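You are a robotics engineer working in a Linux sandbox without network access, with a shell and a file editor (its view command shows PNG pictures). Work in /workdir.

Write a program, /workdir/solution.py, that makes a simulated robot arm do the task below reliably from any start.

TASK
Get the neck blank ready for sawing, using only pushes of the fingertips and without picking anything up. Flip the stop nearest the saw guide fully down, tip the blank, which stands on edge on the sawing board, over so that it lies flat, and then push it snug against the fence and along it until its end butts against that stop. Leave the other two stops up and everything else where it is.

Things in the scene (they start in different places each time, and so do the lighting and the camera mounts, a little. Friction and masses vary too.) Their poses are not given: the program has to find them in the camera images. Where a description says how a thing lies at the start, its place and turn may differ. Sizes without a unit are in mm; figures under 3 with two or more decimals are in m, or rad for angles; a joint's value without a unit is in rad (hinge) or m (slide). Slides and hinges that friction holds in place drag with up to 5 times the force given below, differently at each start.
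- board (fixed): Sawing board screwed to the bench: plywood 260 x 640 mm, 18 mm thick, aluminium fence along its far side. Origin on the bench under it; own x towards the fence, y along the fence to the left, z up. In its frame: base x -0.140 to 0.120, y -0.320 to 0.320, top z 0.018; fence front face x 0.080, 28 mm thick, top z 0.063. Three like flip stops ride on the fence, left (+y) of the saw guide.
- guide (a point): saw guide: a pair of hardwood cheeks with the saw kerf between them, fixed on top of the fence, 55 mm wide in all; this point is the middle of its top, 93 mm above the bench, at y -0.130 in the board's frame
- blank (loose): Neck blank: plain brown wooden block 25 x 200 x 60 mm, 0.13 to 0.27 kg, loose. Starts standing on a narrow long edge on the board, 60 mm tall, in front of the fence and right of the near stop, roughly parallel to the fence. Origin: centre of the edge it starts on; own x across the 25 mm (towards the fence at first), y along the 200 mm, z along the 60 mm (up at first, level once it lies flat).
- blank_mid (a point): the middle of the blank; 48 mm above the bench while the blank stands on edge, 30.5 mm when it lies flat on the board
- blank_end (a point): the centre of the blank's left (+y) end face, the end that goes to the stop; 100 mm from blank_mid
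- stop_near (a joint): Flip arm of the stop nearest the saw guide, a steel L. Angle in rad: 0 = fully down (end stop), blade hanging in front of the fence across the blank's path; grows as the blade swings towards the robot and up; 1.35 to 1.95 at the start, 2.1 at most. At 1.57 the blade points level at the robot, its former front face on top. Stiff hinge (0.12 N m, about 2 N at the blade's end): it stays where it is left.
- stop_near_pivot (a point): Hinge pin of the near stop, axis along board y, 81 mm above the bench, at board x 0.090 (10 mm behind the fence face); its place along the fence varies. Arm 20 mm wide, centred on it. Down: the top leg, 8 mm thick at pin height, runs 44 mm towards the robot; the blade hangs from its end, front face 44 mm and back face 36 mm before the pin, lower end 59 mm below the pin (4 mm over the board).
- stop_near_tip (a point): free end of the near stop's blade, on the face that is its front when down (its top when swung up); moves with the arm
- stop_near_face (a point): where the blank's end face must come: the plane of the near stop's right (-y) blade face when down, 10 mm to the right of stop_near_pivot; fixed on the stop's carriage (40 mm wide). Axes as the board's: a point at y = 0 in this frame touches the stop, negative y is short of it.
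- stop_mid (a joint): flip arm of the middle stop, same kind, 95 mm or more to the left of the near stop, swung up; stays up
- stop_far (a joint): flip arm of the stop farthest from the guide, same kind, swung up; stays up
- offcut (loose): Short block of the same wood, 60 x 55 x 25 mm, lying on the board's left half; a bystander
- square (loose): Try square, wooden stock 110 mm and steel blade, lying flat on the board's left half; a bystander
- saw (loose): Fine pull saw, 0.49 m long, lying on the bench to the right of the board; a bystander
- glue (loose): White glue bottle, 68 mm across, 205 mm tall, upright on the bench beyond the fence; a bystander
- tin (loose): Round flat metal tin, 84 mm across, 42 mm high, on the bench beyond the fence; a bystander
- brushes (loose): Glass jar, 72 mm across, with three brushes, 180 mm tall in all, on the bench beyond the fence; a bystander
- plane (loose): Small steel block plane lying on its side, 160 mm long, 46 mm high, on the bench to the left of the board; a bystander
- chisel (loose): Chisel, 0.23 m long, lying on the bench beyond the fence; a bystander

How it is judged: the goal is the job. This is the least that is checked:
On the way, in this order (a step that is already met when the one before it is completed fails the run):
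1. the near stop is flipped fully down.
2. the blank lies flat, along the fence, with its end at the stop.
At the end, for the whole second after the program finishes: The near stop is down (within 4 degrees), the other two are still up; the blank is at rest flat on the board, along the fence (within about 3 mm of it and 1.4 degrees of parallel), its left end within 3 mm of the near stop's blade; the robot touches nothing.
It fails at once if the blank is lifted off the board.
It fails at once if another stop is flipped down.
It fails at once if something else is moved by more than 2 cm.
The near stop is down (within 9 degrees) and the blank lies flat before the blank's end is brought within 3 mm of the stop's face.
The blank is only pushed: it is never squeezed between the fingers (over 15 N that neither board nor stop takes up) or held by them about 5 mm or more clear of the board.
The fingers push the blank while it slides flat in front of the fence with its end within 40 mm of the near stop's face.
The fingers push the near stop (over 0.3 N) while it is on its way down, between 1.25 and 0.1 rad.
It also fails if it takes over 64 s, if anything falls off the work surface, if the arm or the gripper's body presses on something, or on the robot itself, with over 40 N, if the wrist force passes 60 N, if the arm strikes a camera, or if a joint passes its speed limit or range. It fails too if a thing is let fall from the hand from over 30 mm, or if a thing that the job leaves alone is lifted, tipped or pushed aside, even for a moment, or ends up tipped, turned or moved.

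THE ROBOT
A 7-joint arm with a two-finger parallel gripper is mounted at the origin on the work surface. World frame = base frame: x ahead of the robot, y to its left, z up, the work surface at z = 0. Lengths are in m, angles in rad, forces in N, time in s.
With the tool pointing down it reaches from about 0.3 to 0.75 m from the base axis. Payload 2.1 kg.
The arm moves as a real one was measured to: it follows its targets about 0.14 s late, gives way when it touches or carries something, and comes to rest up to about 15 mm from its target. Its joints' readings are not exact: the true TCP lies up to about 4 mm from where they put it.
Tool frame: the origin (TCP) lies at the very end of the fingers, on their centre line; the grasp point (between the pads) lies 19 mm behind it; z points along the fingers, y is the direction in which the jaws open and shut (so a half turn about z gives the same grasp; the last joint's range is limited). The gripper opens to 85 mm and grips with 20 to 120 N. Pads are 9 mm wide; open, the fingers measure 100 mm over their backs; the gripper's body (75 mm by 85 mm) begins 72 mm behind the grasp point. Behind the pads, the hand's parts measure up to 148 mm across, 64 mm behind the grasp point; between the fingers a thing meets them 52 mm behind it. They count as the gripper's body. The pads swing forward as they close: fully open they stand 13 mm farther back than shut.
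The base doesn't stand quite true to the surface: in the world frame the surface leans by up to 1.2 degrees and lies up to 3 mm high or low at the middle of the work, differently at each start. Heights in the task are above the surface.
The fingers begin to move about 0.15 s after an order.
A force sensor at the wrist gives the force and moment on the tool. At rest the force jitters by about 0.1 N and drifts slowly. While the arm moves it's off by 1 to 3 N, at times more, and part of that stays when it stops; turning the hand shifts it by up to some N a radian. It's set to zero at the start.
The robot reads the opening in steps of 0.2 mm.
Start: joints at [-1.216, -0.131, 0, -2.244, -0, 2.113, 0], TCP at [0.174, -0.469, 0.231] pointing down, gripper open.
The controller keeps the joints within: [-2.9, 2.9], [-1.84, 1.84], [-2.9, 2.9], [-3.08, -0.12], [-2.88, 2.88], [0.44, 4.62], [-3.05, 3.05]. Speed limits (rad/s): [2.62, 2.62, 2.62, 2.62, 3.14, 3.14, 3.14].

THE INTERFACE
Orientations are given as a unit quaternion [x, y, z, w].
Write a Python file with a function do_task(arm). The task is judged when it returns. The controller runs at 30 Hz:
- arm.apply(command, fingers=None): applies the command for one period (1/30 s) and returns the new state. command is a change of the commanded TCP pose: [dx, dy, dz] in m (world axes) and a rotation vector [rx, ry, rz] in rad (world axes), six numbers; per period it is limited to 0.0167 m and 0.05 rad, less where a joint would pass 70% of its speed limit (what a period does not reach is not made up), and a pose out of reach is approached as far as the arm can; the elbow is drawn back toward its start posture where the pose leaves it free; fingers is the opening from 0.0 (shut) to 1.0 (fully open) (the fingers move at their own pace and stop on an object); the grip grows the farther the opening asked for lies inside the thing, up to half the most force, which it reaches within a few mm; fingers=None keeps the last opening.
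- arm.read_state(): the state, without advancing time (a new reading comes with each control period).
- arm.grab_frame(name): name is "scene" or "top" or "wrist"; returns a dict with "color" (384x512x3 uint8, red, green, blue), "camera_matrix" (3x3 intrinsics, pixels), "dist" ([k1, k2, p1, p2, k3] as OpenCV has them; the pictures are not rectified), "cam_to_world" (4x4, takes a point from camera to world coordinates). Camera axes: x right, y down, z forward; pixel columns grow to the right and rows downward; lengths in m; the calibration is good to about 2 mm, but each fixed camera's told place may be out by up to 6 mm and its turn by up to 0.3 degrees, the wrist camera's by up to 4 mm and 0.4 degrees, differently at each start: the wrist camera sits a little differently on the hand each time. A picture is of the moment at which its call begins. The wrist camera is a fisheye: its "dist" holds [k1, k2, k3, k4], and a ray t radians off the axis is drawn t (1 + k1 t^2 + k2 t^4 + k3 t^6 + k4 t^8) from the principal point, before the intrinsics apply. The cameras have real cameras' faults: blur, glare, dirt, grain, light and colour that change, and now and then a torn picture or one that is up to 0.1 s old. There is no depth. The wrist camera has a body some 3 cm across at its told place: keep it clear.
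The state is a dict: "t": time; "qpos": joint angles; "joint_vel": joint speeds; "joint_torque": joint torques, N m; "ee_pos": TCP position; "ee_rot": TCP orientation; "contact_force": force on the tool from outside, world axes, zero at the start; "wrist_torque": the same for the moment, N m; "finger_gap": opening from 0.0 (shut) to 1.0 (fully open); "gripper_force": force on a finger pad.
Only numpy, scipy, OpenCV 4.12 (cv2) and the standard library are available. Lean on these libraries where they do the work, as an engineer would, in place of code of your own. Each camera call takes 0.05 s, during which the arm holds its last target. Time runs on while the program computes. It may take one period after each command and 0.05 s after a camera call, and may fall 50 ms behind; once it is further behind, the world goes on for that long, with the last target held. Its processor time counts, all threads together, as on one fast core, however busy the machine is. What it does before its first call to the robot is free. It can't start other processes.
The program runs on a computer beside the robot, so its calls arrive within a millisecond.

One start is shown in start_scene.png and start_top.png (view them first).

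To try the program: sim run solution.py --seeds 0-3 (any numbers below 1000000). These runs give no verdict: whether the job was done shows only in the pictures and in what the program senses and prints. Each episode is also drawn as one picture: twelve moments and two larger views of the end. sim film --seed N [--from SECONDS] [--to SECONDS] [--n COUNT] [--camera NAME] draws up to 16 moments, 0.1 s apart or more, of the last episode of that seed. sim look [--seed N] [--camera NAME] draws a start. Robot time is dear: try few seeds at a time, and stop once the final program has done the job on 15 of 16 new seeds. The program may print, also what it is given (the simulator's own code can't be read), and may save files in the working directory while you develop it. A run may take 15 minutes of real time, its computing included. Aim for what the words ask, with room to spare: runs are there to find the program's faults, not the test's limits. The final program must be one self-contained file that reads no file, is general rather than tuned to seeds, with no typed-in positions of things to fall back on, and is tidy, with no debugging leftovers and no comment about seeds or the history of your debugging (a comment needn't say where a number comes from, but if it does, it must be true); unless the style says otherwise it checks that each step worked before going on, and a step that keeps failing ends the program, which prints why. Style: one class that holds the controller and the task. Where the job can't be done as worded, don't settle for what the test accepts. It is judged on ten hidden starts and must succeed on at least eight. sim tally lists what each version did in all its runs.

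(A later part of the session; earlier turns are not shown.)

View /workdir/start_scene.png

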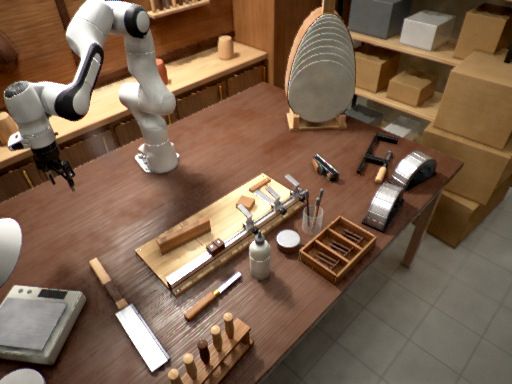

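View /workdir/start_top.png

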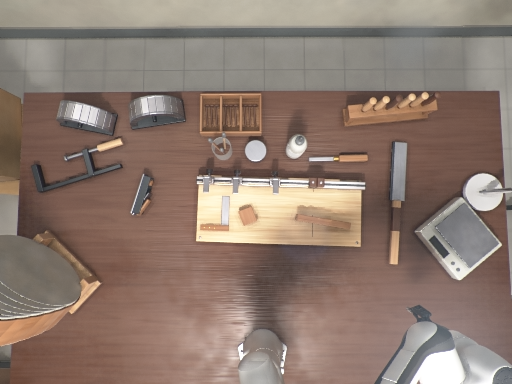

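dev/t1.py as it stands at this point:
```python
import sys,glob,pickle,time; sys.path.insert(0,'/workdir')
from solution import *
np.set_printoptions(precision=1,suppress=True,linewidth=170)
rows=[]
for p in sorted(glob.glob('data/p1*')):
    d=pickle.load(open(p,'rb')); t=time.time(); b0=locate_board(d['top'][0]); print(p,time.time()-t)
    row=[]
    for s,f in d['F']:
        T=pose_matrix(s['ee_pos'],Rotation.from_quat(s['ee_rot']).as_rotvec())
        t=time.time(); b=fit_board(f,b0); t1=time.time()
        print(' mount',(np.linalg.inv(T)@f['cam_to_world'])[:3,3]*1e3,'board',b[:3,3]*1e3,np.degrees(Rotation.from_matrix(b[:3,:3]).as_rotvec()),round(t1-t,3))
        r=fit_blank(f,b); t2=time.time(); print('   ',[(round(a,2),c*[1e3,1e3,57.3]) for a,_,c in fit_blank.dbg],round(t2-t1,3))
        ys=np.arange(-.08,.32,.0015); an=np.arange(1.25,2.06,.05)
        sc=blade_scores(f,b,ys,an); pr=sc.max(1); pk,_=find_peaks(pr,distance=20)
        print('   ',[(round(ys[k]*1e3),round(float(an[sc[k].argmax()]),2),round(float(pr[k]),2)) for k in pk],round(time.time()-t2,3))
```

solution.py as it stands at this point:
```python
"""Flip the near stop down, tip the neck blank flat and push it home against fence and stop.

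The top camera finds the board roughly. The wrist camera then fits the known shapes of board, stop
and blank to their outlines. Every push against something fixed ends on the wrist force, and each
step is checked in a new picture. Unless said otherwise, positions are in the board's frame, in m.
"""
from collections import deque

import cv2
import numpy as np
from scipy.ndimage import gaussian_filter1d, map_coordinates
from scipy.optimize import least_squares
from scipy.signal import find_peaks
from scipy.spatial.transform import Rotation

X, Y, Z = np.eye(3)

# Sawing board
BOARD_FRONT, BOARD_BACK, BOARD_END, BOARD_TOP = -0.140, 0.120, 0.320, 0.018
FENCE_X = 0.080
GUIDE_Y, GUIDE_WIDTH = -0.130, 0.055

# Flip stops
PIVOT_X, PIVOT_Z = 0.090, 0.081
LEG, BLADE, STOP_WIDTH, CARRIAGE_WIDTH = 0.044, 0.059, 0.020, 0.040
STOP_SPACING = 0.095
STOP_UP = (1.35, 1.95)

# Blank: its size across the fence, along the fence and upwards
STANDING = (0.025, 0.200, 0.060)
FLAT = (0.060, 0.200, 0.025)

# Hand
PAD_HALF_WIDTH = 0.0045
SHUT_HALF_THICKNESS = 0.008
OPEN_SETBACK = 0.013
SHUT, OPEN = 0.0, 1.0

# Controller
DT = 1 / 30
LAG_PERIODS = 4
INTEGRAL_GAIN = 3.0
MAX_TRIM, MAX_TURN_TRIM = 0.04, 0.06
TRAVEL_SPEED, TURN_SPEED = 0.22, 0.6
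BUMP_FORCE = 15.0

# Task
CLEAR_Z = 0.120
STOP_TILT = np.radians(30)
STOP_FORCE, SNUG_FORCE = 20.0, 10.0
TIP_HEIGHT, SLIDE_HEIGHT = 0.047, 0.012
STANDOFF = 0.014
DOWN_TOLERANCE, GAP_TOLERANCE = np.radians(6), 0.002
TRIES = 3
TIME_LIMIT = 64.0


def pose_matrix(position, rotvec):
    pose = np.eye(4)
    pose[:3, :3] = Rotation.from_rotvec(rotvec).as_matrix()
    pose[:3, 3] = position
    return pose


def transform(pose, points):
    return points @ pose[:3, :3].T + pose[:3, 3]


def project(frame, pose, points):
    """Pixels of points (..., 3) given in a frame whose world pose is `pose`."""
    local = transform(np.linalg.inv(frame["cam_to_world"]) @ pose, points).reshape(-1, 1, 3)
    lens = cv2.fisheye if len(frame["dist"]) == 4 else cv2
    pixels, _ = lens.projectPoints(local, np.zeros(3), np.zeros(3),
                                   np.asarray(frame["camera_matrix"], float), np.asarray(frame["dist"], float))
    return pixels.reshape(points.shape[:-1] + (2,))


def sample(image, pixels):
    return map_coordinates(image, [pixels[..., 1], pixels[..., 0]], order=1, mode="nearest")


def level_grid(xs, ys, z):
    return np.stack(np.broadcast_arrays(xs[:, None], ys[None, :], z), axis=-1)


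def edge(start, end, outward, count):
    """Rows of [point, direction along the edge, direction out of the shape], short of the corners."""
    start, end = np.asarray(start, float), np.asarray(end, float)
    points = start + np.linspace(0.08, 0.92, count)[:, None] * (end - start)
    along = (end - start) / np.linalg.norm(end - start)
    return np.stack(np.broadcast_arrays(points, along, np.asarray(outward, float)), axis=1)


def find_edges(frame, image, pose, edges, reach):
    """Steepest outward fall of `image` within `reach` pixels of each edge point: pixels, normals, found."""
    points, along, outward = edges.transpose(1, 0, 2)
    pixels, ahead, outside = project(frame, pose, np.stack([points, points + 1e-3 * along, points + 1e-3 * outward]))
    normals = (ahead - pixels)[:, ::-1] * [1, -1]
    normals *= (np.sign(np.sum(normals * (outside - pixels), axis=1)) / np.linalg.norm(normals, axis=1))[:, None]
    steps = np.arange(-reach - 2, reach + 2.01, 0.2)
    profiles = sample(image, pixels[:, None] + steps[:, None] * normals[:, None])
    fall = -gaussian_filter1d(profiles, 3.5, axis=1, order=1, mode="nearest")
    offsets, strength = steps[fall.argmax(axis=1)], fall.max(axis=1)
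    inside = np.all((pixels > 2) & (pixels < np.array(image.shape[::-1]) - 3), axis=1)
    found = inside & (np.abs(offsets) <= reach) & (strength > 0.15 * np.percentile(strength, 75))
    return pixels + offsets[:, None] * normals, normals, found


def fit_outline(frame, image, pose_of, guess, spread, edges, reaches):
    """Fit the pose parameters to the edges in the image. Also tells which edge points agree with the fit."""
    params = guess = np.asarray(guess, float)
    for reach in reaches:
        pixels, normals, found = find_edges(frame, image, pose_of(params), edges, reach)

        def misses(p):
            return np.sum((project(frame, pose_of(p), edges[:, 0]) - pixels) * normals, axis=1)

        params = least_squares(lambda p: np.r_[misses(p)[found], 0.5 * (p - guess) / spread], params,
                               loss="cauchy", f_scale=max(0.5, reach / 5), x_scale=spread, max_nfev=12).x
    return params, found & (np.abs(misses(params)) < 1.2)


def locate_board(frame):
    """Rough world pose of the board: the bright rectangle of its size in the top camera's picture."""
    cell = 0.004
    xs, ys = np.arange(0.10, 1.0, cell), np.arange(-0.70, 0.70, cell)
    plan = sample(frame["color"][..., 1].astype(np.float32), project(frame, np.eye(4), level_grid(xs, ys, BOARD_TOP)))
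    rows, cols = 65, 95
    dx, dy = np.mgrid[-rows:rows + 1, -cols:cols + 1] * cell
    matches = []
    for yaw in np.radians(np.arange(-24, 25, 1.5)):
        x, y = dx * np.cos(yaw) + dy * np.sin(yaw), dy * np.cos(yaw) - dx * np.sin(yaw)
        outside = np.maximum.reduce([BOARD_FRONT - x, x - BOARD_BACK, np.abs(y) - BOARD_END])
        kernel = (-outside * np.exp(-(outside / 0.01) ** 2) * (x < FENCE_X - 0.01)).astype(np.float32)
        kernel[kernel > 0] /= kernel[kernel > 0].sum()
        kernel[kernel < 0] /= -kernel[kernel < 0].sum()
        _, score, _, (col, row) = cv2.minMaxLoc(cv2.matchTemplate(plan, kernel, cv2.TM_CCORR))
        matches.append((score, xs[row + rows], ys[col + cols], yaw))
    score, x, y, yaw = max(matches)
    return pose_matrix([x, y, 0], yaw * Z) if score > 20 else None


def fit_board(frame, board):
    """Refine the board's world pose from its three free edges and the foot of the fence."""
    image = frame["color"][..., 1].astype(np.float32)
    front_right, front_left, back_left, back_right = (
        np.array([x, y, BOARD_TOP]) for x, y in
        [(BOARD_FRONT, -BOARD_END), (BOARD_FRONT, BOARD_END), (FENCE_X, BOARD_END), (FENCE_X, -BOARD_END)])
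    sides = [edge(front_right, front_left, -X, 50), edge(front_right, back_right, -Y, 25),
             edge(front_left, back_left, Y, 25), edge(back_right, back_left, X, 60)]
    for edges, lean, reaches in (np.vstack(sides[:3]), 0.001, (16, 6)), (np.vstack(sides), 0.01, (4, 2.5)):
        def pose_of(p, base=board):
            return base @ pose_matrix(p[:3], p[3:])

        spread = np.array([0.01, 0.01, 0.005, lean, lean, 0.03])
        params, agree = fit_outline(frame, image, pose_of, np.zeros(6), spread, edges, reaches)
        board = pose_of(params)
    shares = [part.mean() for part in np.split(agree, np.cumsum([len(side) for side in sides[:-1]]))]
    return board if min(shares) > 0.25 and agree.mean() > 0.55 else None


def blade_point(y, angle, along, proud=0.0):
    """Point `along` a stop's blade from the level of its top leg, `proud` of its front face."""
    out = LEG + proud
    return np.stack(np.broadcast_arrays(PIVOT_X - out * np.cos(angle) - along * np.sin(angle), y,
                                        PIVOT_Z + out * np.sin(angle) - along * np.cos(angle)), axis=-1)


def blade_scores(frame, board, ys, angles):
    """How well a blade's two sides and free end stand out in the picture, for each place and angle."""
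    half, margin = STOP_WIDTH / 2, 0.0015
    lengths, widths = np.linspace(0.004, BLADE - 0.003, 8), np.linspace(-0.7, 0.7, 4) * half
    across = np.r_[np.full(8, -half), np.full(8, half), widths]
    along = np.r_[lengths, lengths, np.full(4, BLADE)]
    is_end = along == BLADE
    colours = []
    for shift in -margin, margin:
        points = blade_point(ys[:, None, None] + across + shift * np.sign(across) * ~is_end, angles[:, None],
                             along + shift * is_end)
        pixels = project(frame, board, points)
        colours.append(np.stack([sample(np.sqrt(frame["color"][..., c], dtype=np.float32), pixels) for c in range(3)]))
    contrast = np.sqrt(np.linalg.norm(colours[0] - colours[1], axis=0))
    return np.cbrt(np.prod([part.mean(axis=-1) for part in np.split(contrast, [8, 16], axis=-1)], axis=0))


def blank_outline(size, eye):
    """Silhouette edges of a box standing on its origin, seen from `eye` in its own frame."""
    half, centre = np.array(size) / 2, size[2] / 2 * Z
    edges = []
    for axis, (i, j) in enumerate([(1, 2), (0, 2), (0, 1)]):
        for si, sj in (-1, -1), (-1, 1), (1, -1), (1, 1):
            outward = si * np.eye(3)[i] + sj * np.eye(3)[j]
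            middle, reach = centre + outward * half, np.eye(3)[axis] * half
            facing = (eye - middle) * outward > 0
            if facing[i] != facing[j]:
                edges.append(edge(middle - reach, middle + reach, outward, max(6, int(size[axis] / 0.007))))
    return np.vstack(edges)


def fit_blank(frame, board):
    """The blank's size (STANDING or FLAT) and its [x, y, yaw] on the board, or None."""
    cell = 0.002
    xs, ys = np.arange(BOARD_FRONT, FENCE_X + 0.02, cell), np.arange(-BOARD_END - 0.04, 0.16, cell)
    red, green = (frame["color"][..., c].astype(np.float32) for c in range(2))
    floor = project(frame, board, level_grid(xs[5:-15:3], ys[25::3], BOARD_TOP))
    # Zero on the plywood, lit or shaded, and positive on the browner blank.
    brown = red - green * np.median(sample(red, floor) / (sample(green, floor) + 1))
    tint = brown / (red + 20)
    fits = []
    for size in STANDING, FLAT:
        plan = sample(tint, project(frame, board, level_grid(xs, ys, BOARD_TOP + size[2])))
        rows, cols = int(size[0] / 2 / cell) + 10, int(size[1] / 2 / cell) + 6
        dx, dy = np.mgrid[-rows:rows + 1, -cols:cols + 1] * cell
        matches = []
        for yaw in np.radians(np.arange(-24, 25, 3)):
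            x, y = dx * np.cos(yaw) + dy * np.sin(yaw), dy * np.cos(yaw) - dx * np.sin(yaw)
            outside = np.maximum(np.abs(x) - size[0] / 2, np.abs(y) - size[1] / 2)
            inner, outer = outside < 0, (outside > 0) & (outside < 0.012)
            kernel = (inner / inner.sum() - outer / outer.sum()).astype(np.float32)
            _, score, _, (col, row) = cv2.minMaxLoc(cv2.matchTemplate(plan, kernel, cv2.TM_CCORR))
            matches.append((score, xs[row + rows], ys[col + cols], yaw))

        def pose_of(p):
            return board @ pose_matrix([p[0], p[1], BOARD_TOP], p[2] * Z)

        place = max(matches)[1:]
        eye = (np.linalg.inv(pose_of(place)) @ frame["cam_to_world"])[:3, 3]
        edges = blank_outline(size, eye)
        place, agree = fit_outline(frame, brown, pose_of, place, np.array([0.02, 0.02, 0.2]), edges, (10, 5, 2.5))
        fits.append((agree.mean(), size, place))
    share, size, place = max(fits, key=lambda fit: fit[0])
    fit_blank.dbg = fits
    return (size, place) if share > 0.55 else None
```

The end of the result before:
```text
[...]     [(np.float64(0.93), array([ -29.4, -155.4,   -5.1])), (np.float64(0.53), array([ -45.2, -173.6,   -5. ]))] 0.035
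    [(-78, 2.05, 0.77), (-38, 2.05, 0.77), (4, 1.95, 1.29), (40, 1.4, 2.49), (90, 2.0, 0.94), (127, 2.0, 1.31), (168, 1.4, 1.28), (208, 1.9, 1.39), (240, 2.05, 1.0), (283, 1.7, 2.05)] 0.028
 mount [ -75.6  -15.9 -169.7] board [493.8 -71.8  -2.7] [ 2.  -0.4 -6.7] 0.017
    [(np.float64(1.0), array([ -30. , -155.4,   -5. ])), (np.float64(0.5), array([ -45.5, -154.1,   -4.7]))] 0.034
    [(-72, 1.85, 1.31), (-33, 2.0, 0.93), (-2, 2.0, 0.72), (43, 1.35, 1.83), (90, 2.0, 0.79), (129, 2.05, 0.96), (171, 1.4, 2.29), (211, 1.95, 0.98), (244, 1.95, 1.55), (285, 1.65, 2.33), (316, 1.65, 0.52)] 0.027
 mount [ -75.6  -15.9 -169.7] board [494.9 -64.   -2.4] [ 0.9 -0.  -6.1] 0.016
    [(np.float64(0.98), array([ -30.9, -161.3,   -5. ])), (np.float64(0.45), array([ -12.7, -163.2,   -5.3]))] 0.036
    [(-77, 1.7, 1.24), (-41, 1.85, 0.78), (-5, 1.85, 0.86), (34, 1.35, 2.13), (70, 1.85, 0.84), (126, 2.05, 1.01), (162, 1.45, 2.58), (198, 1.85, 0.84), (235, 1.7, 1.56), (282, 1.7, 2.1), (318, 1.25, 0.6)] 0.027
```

```bash
cd /workdir; cat > dev/t2.py <<'E'
import sys,glob,pickle,time; sys.path.insert(0,'/workdir')
from solution import *
np.set_printoptions(precision=1,suppress=True,linewidth=170)
def bs(frame, board, ys, angles):
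    half, margin = STOP_WIDTH / 2, 0.002
    lengths, widths = np.linspace(0.028, BLADE - 0.003, 6), np.linspace(-0.7, 0.7, 6) * half
    across = np.r_[np.full(6, -half), np.full(6, half), widths]
    along = np.r_[lengths, lengths, np.full(6, BLADE)]
    is_end = along == BLADE
    c=frame['color'].astype(np.float32)
    grey=(c[...,2]+8)/(c[...,:2].mean(-1)+8)
    v=[]
    for shift in -margin, margin:
        points = blade_point(ys[:, None, None] + across + shift * np.sign(across) * ~is_end, angles[:, None], along + shift * is_end)
        v.append(sample(grey,project(frame, board, points)))
    d=(v[0]-v[1]).reshape(len(ys),len(angles),3,6).mean(-1)
    return np.cbrt(np.prod(np.maximum(d,0),-1)),grey
rows=[]
for p in sorted(glob.glob('data/p1*')):
    d=pickle.load(open(p,'rb')); b0=locate_board(d['top'][0]); print(p)
    row=[]
    for s,f in d['F']:
        b=fit_board(f,b0)
        ys=np.arange(-.08,.32,.001); an=np.arange(1.25,2.06,.04)
        sc,g=bs(f,b,ys,an); pr=sc.max(1); pk,_=find_peaks(pr,distance=30)
        print('   ',[(round(ys[k]*1e3),round(float(an[sc[k].argmax()]),2),round(float(pr[k]),2)) for k in pk])
        im=cv2.resize(cv2.cvtColor(np.clip(g*200,0,255).astype(np.uint8),cv2.COLOR_GRAY2BGR),None,fx=1,fy=1)
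        for e in edge([.08,-.32,.018],[.08,.32,.018],X,30),edge([-.14,-.32,.018],[-.14,.32,.018],X,30),edge([-.14,-.32,.018],[.08,-.32,.018],X,10),edge([-.14,.32,.018],[.08,.32,.018],X,10):
            for u in project(f,b,e[:,0]): cv2.circle(im,tuple(np.round(u).astype(int)),1,(0,0,255),-1)
        row.append(im[:280])
    rows.append(np.hstack(row))
cv2.imwrite('m1.png',np.vstack(rows))
E
python3 dev/t2.py
```

View /workdir/m1.png

```text
data/p1_0.462_0.042.pkl
    [(-64, 2.01, 0.07), (-18, 2.05, 0.13), (17, 1.37, 0.36), (75, 2.01, 0.08), (109, 1.93, 0.12), (170, 1.49, 0.26), (205, 2.05, 0.05), (235, 1.41, 0.12), (271, 1.85, 0.08), (318, 1.33, 0.02)]
    [(-59, 1.97, 0.07), (-29, 1.97, 0.04), (18, 1.41, 0.38), (52, 2.05, 0.04), (104, 2.05, 0.06), (139, 2.01, 0.13), (172, 1.49, 0.39), (228, 2.01, 0.14), (268, 1.57, 0.13), (312, 1.69, 0.07)]
    [(-76, 1.97, 0.05), (-35, 1.77, 0.06), (16, 1.37, 0.37), (50, 1.53, 0.03), (96, 1.77, 0.06), (134, 2.05, 0.2), (171, 1.45, 0.24), (221, 1.85, 0.17), (254, 1.33, 0.17), (286, 1.85, 0.1), (317, 1.97, 0.02)]
data/p1_0.470_0.058.pkl
    [(-66, 1.93, 0.08), (-15, 1.89, 0.1), (19, 1.57, 0.25), (49, 1.81, 0.03), (96, 1.85, 0.1), (142, 1.65, 0.17), (206, 1.85, 0.12), (280, 1.61, 0.16), (311, 1.65, 0.23)]
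    [(-65, 2.05, 0.1), (-28, 2.01, 0.06), (20, 1.61, 0.36), (51, 2.01, 0.06), (83, 2.05, 0.07), (143, 1.65, 0.3), (187, 2.01, 0.06), (223, 2.05, 0.11), (281, 1.61, 0.35), (313, 1.61, 0.11)]
    [(-63, 1.69, 0.09), (-17, 1.73, 0.12), (20, 1.57, 0.27), (77, 1.73, 0.11), (110, 1.81, 0.14), (143, 1.65, 0.22), (175, 1.73, 0.02), (210, 1.93, 0.15), (242, 1.61, 0.16), (281, 1.61, 0.23), (313, 1.25, 0.09)]
data/p1_0.498_-0.062.pkl
    [(-70, 1.69, 0.02), (-33, 1.29, 0.0), (3, 1.97, 0.05), (39, 1.41, 0.19), (72, 2.05, 0.01), (102, 2.05, 0.04), (167, 1.41, 0.05), (221, 2.01, 0.02), (286, 1.69, 0.04)]
    [(-49, 1.93, 0.03), (-2, 2.05, 0.04), (42, 1.37, 0.24), (73, 1.73, 0.04), (105, 1.61, 0.01), (135, 1.97, 0.04), (170, 1.41, 0.14), (220, 1.97, 0.04), (250, 1.89, 0.04), (284, 1.65, 0.04), (318, 1.69, 0.0)]
    [(-54, 1.77, 0.04), (-15, 1.77, 0.02), (33, 1.37, 0.24), (68, 1.77, 0.03), (126, 2.05, 0.13), (162, 1.41, 0.1), (210, 2.05, 0.08), (244, 1.57, 0.03), (277, 1.65, 0.04), (317, 1.73, 0.0)]
```

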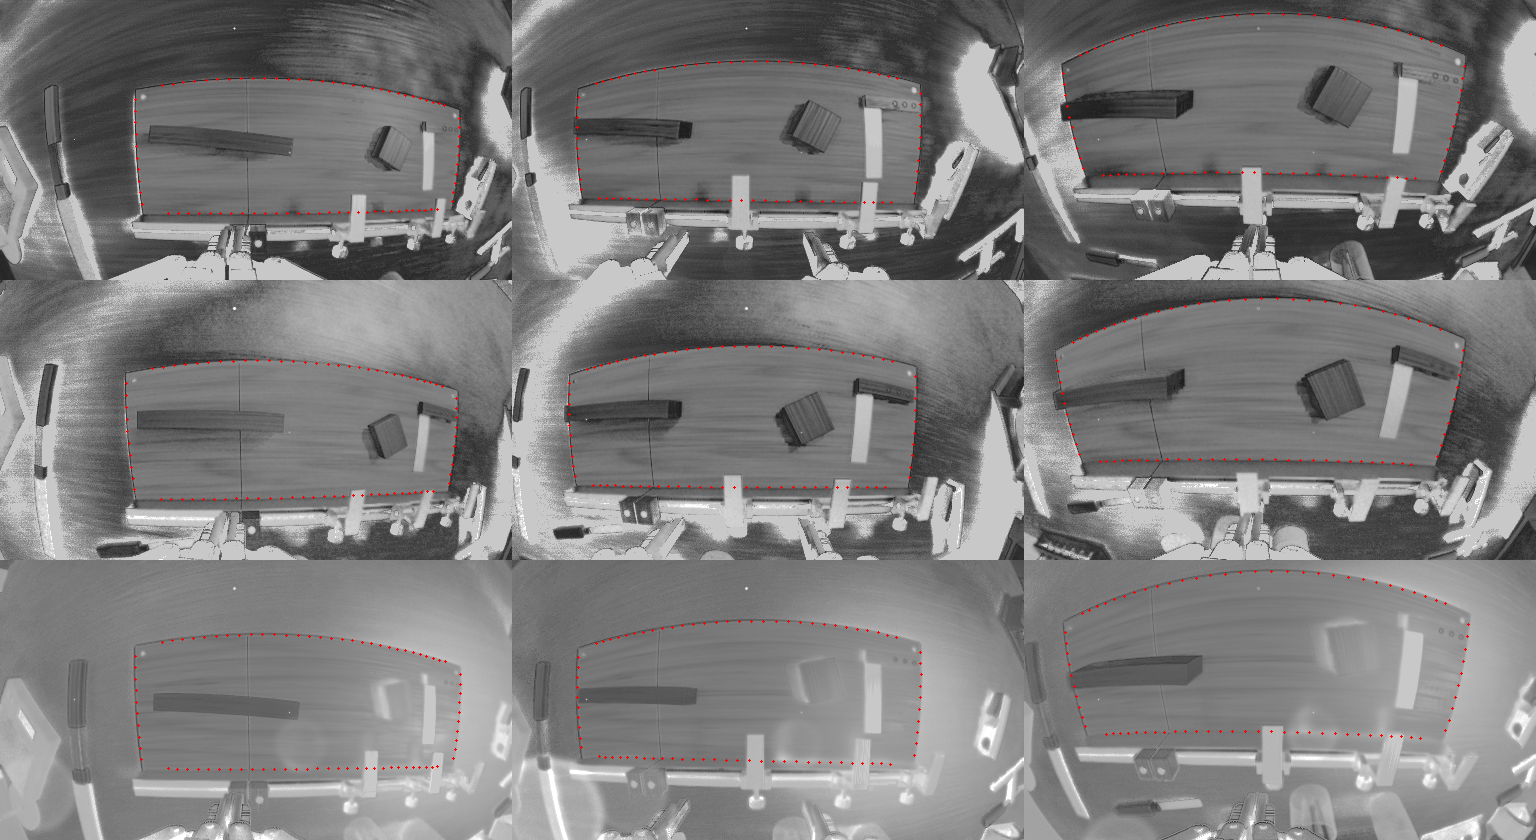

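```bash
cd /workdir; cat > dev/t3.py <<'E'
import sys,glob,pickle,time; sys.path.insert(0,'/workdir')
from solution import *
rows=[]
p=sorted(glob.glob('data/p1*'))[2]
d=pickle.load(open(p,'rb')); b0=locate_board(d['top'][0]); print(p)
for s,f in d['F'][1:]:
    b=fit_board(f,b0); k=3
    im=cv2.resize(f['color'][...,::-1],None,fx=k,fy=k,interpolation=cv2.INTER_CUBIC)
    for e in edge([.08,-.32,.018],[.08,.32,.018],X,30),edge([.08,-.32,.063],[.08,.32,.063],X,30),edge([-.14,-.32,.018],[-.14,.32,.018],X,30),edge([-.14,-.32,.018],[.08,-.32,.018],X,10),edge([-.14,.32,.018],[.08,.32,.018],X,10),edge([-.14,-.13,.018],[.08,-.13,.018],X,10):
        for u in project(f,b,e[:,0]): cv2.circle(im,tuple(np.round(u*k+1).astype(int)),1,(255,0,0),-1)
    rows.append(im[:750])
cv2.imwrite('m1.png',np.vstack(rows))
E
python3 dev/t3.py
```

View /workdir/m1.png

```text
data/p1_0.498_-0.062.pkl
```

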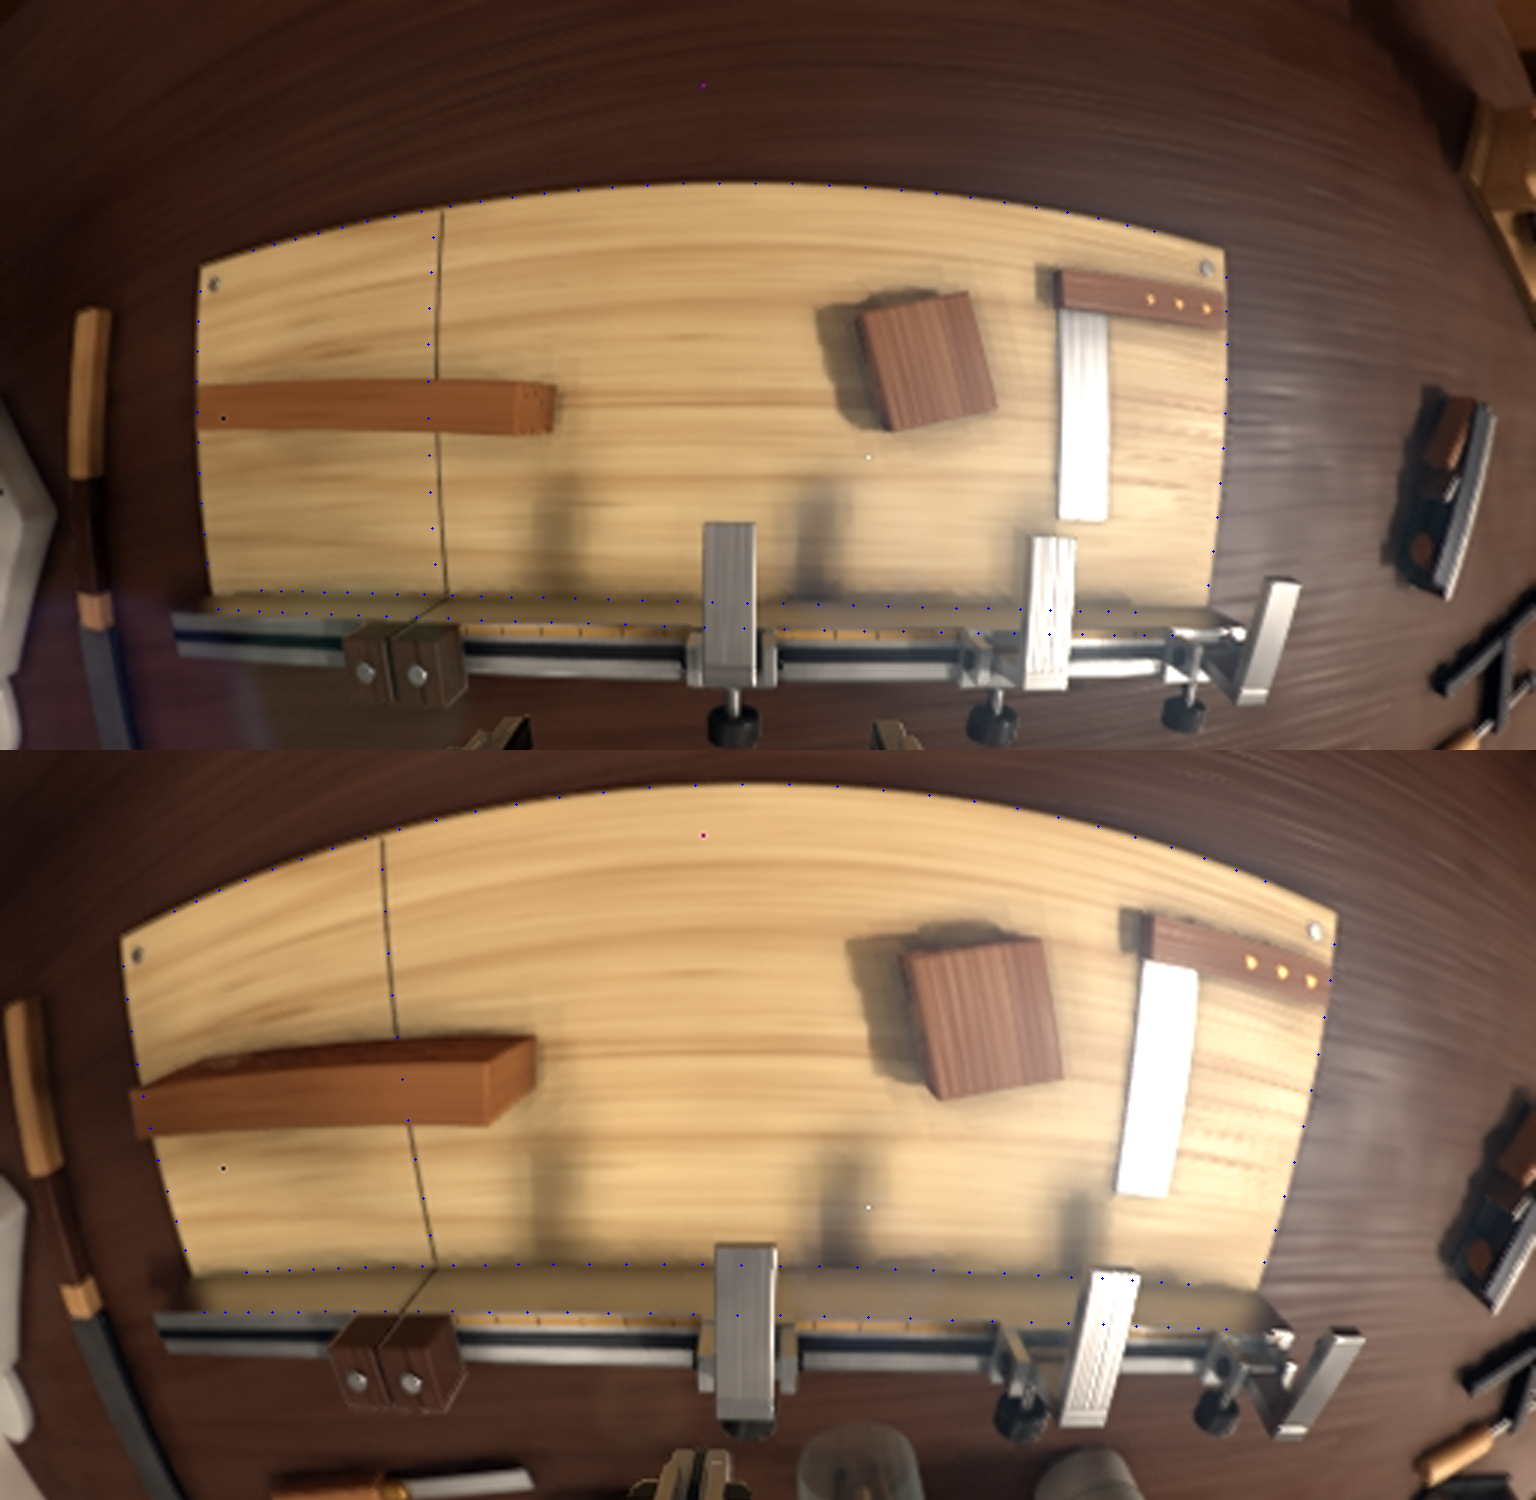

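```bash
cd /workdir; python3 - <<'E'
s=open('solution.py').read()
a=s.index('def find_edges'); b=s.index('def fit_outline')
s=s[:a]+'''def find_edges(frame, image, pose, edges, reach):
    """Search within `reach` pixels of each edge point; returns pixels, normals and which were found.

    An edge is the steepest outward fall of `image`; one without an outward direction is a dark line.
    """
    points, along, outward = edges.transpose(1, 0, 2)
    pixels, ahead, outside = project(frame, pose, np.stack([points, points + 1e-3 * along, points + 1e-3 * outward]))
    normals = (ahead - pixels)[:, ::-1] * [1, -1]
    normals /= np.copysign(np.linalg.norm(normals, axis=1), np.sum(normals * (outside - pixels), axis=1))[:, None]
    steps = np.arange(-reach - 2, reach + 2.01, 0.2)
    profiles = sample(image, pixels[:, None] + steps[:, None] * normals[:, None])
    slope, bend = (gaussian_filter1d(profiles, 3.5, axis=1, order=order, mode="nearest") for order in (1, 2))
    response = np.where(outward.any(axis=1)[:, None], -slope, 7 * bend)
    offsets, strength = steps[response.argmax(axis=1)], response.max(axis=1)
    inside = np.all((pixels > 2) & (pixels < np.array(image.shape[::-1]) - 3), axis=1)
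    found = inside & (np.abs(offsets) <= reach) & (strength > 0.15 * np.percentile(strength, 75))
    return pixels + offsets[:, None] * normals, normals, found


'''+s[b:]
a=s.index('def fit_board'); b=s.index('def blade_point')
s=s[:a]+'''def fit_board(frame, board):
    """Refine the board's world pose from its three free edges and the kerf across it, or None."""
    count = 40
    edges = np.vstack(
        [edge([BOARD_FRONT, -BOARD_END, BOARD_TOP], [BOARD_FRONT, BOARD_END, BOARD_TOP], -X, count)]
        + [edge([BOARD_FRONT, y, BOARD_TOP], [FENCE_X, y, BOARD_TOP], side * Y, count)
           for y, side in [(-BOARD_END, -1), (GUIDE_Y, 0), (BOARD_END, 1)]])

    def pose_of(p):
        return board @ pose_matrix(p[:3], p[3:])

    params, agree = fit_outline(frame, frame["color"][..., 1].astype(np.float32), pose_of, np.zeros(6),
                                np.array([0.01, 0.01, 0.005, 0.01, 0.01, 0.03]), edges, (18, 7, 3))
    return pose_of(params) if agree.reshape(-1, count).mean(axis=1).min() > 0.35 else None


'''+s[b:]
a=s.index('def blade_scores'); b=s.index('def blank_outline')
s=s[:a]+'''def blade_scores(frame, board, ys, angles):
    """How much greyer than their yellow surroundings a blade's sides and end are, by place and angle."""
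    colour = frame["color"].astype(np.float32) + 8
    grey = colour[..., 2] / colour[..., :2].mean(axis=-1)
    half, count = STOP_WIDTH / 2, 6
    lengths = np.linspace(0.5 * BLADE, 0.95 * BLADE, count)
    across = np.r_[np.full(count, -half), np.full(count, half), np.linspace(-0.7, 0.7, count) * half]
    along = np.r_[lengths, lengths, np.full(count, BLADE)]
    is_end = along == BLADE

    def greyness(margin):
        points = blade_point(ys[:, None, None] + across + margin * np.sign(across) * ~is_end,
                             angles[:, None], along + margin * is_end)
        return sample(grey, project(frame, board, points))

    contrast = (greyness(-0.002) - greyness(0.002)).reshape(len(ys), len(angles), 3, count).mean(axis=-1)
    return np.cbrt(np.maximum(contrast, 0).prod(axis=-1))


'''+s[b:]
open('solution.py','w').write(s)
E
sed -i 's/distance=20/distance=40/' dev/t1.py; python3 dev/t1.py; python3 dev/t3.py
```

View /workdir/m1.png

```text
data/p1_0.462_0.042.pkl 0.09885072708129883
 mount [ -75.6  -15.9 -169.7] board [459.4  35.7  -3.6] [ 0.8 -0.1 -3.4] 0.013
    [(np.float64(0.99), array([ -44.8, -167.8,   -7.5])), (np.float64(0.33), array([ -37.9, -162.2,   -0.2]))] 0.042
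    [(-65, 2.0, 0.08), (18, 1.35, 0.34), (108, 1.9, 0.08), (171, 1.5, 0.24), (238, 1.35, 0.12), (307, 2.05, 0.01)] 0.029
 mount [ -75.6  -16.  -169.7] board [460.1  36.3  -3. ] [ 0.8 -0.1 -3.4] 0.014
    [(np.float64(0.93), array([ -44.8, -168.1,   -7.3])), (np.float64(0.31), array([ -37.7, -169.5,   -1. ]))] 0.042
    [(-59, 2.05, 0.05), (18, 1.4, 0.37), (105, 2.05, 0.08), (172, 1.5, 0.38), (267, 1.6, 0.12)] 0.02
 mount [ -75.6  -16.  -169.7] board [461.   38.1  -3.4] [ 1.1 -0.2 -3.3] 0.013
    [(np.float64(0.99), array([ -45.2, -168.3,   -7.5])), (np.float64(0.48), array([ -52.1, -166.8,   -7.8]))] 0.038
    [(-69, 1.7, 0.07), (18, 1.4, 0.38), (100, 1.75, 0.05), (172, 1.45, 0.26), (267, 1.25, 0.16)] 0.02
data/p1_0.470_0.058.pkl 0.0866999626159668
 mount [ -75.6  -16.  -169.7] board [478.   41.5   1.2] [-0.3  0.9  6.8] 0.014
    [(np.float64(1.0), array([ -51.7, -170.9,   -3.9])), (np.float64(0.39), array([ -48. , -188.2,    5.6]))] 0.038
    [(-50, 1.95, 0.08), (19, 1.6, 0.23), (82, 2.0, 0.07), (142, 1.65, 0.18), (207, 1.85, 0.11), (313, 1.65, 0.23)] 0.022
 mount [ -75.6  -16.  -169.7] board [479.5  42.2   2.3] [-0.3  0.6  6.8] 0.015
    [(np.float64(0.98), array([ -51.2, -171.3,   -4.1])), (np.float64(0.63), array([ -35. , -172.5,   -4.8]))] 0.039
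    [(-53, 2.0, 0.12), (19, 1.6, 0.37), (84, 2.0, 0.1), (144, 1.65, 0.28), (217, 1.85, 0.06), (282, 1.6, 0.35)] 0.02
 mount [ -75.6  -16.  -169.7] board [479.3  44.1   3.4] [-0.2  0.6  6.8] 0.013
    [(np.float64(0.62), array([ -48.9, -135.8,   -4.6])), (np.float64(0.39), array([ -51.1, -174.2,    6.4]))] 0.043
    [(-63, 1.7, 0.1), (19, 1.6, 0.24), (81, 1.7, 0.13), (142, 1.65, 0.21), (217, 1.8, 0.16), (282, 1.6, 0.25)] 0.021
data/p1_0.498_-0.062.pkl 0.08255839347839355
 mount [ -75.6  -16.  -169.7] board [493.7 -66.2  -3.7] [ 0.7 -0.2 -6.3] 0.013
    [(np.float64(1.0), array([ -30.9, -160.9,   -5.3])), (np.float64(0.51), array([ -46.7, -174.8,   -5.3]))] 0.038
    [(-30, 2.0, 0.03), (33, 1.4, 0.19), (94, 2.05, 0.04), (162, 1.4, 0.05), (282, 1.7, 0.03)] 0.022
 mount [ -75.6  -15.9 -169.7] board [494.5 -65.5  -3.4] [ 0.7 -0.2 -6.3] 0.012
    [(np.float64(0.93), array([ -31.2, -161.4,   -5.4])), (np.float64(0.49), array([ -46.9, -160.2,   -5.2]))] 0.039
    [(-56, 2.05, 0.03), (33, 1.4, 0.23), (100, 1.25, 0.01), (162, 1.45, 0.13), (280, 1.7, 0.04)] 0.02
 mount [ -75.6  -15.9 -169.7] board [495.1 -63.9  -1.9] [ 0.8 -0.4 -6.1] 0.013
    [(np.float64(0.96), array([ -30.9, -161.4,   -5.1])), (np.float64(0.46), array([ -12.8, -163.2,   -5.4]))] 0.039
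    [(-56, 1.75, 0.03), (33, 1.4, 0.24), (126, 2.05, 0.13), (208, 2.05, 0.08), (276, 1.65, 0.04)] 0.02
data/p1_0.498_-0.062.pkl
```

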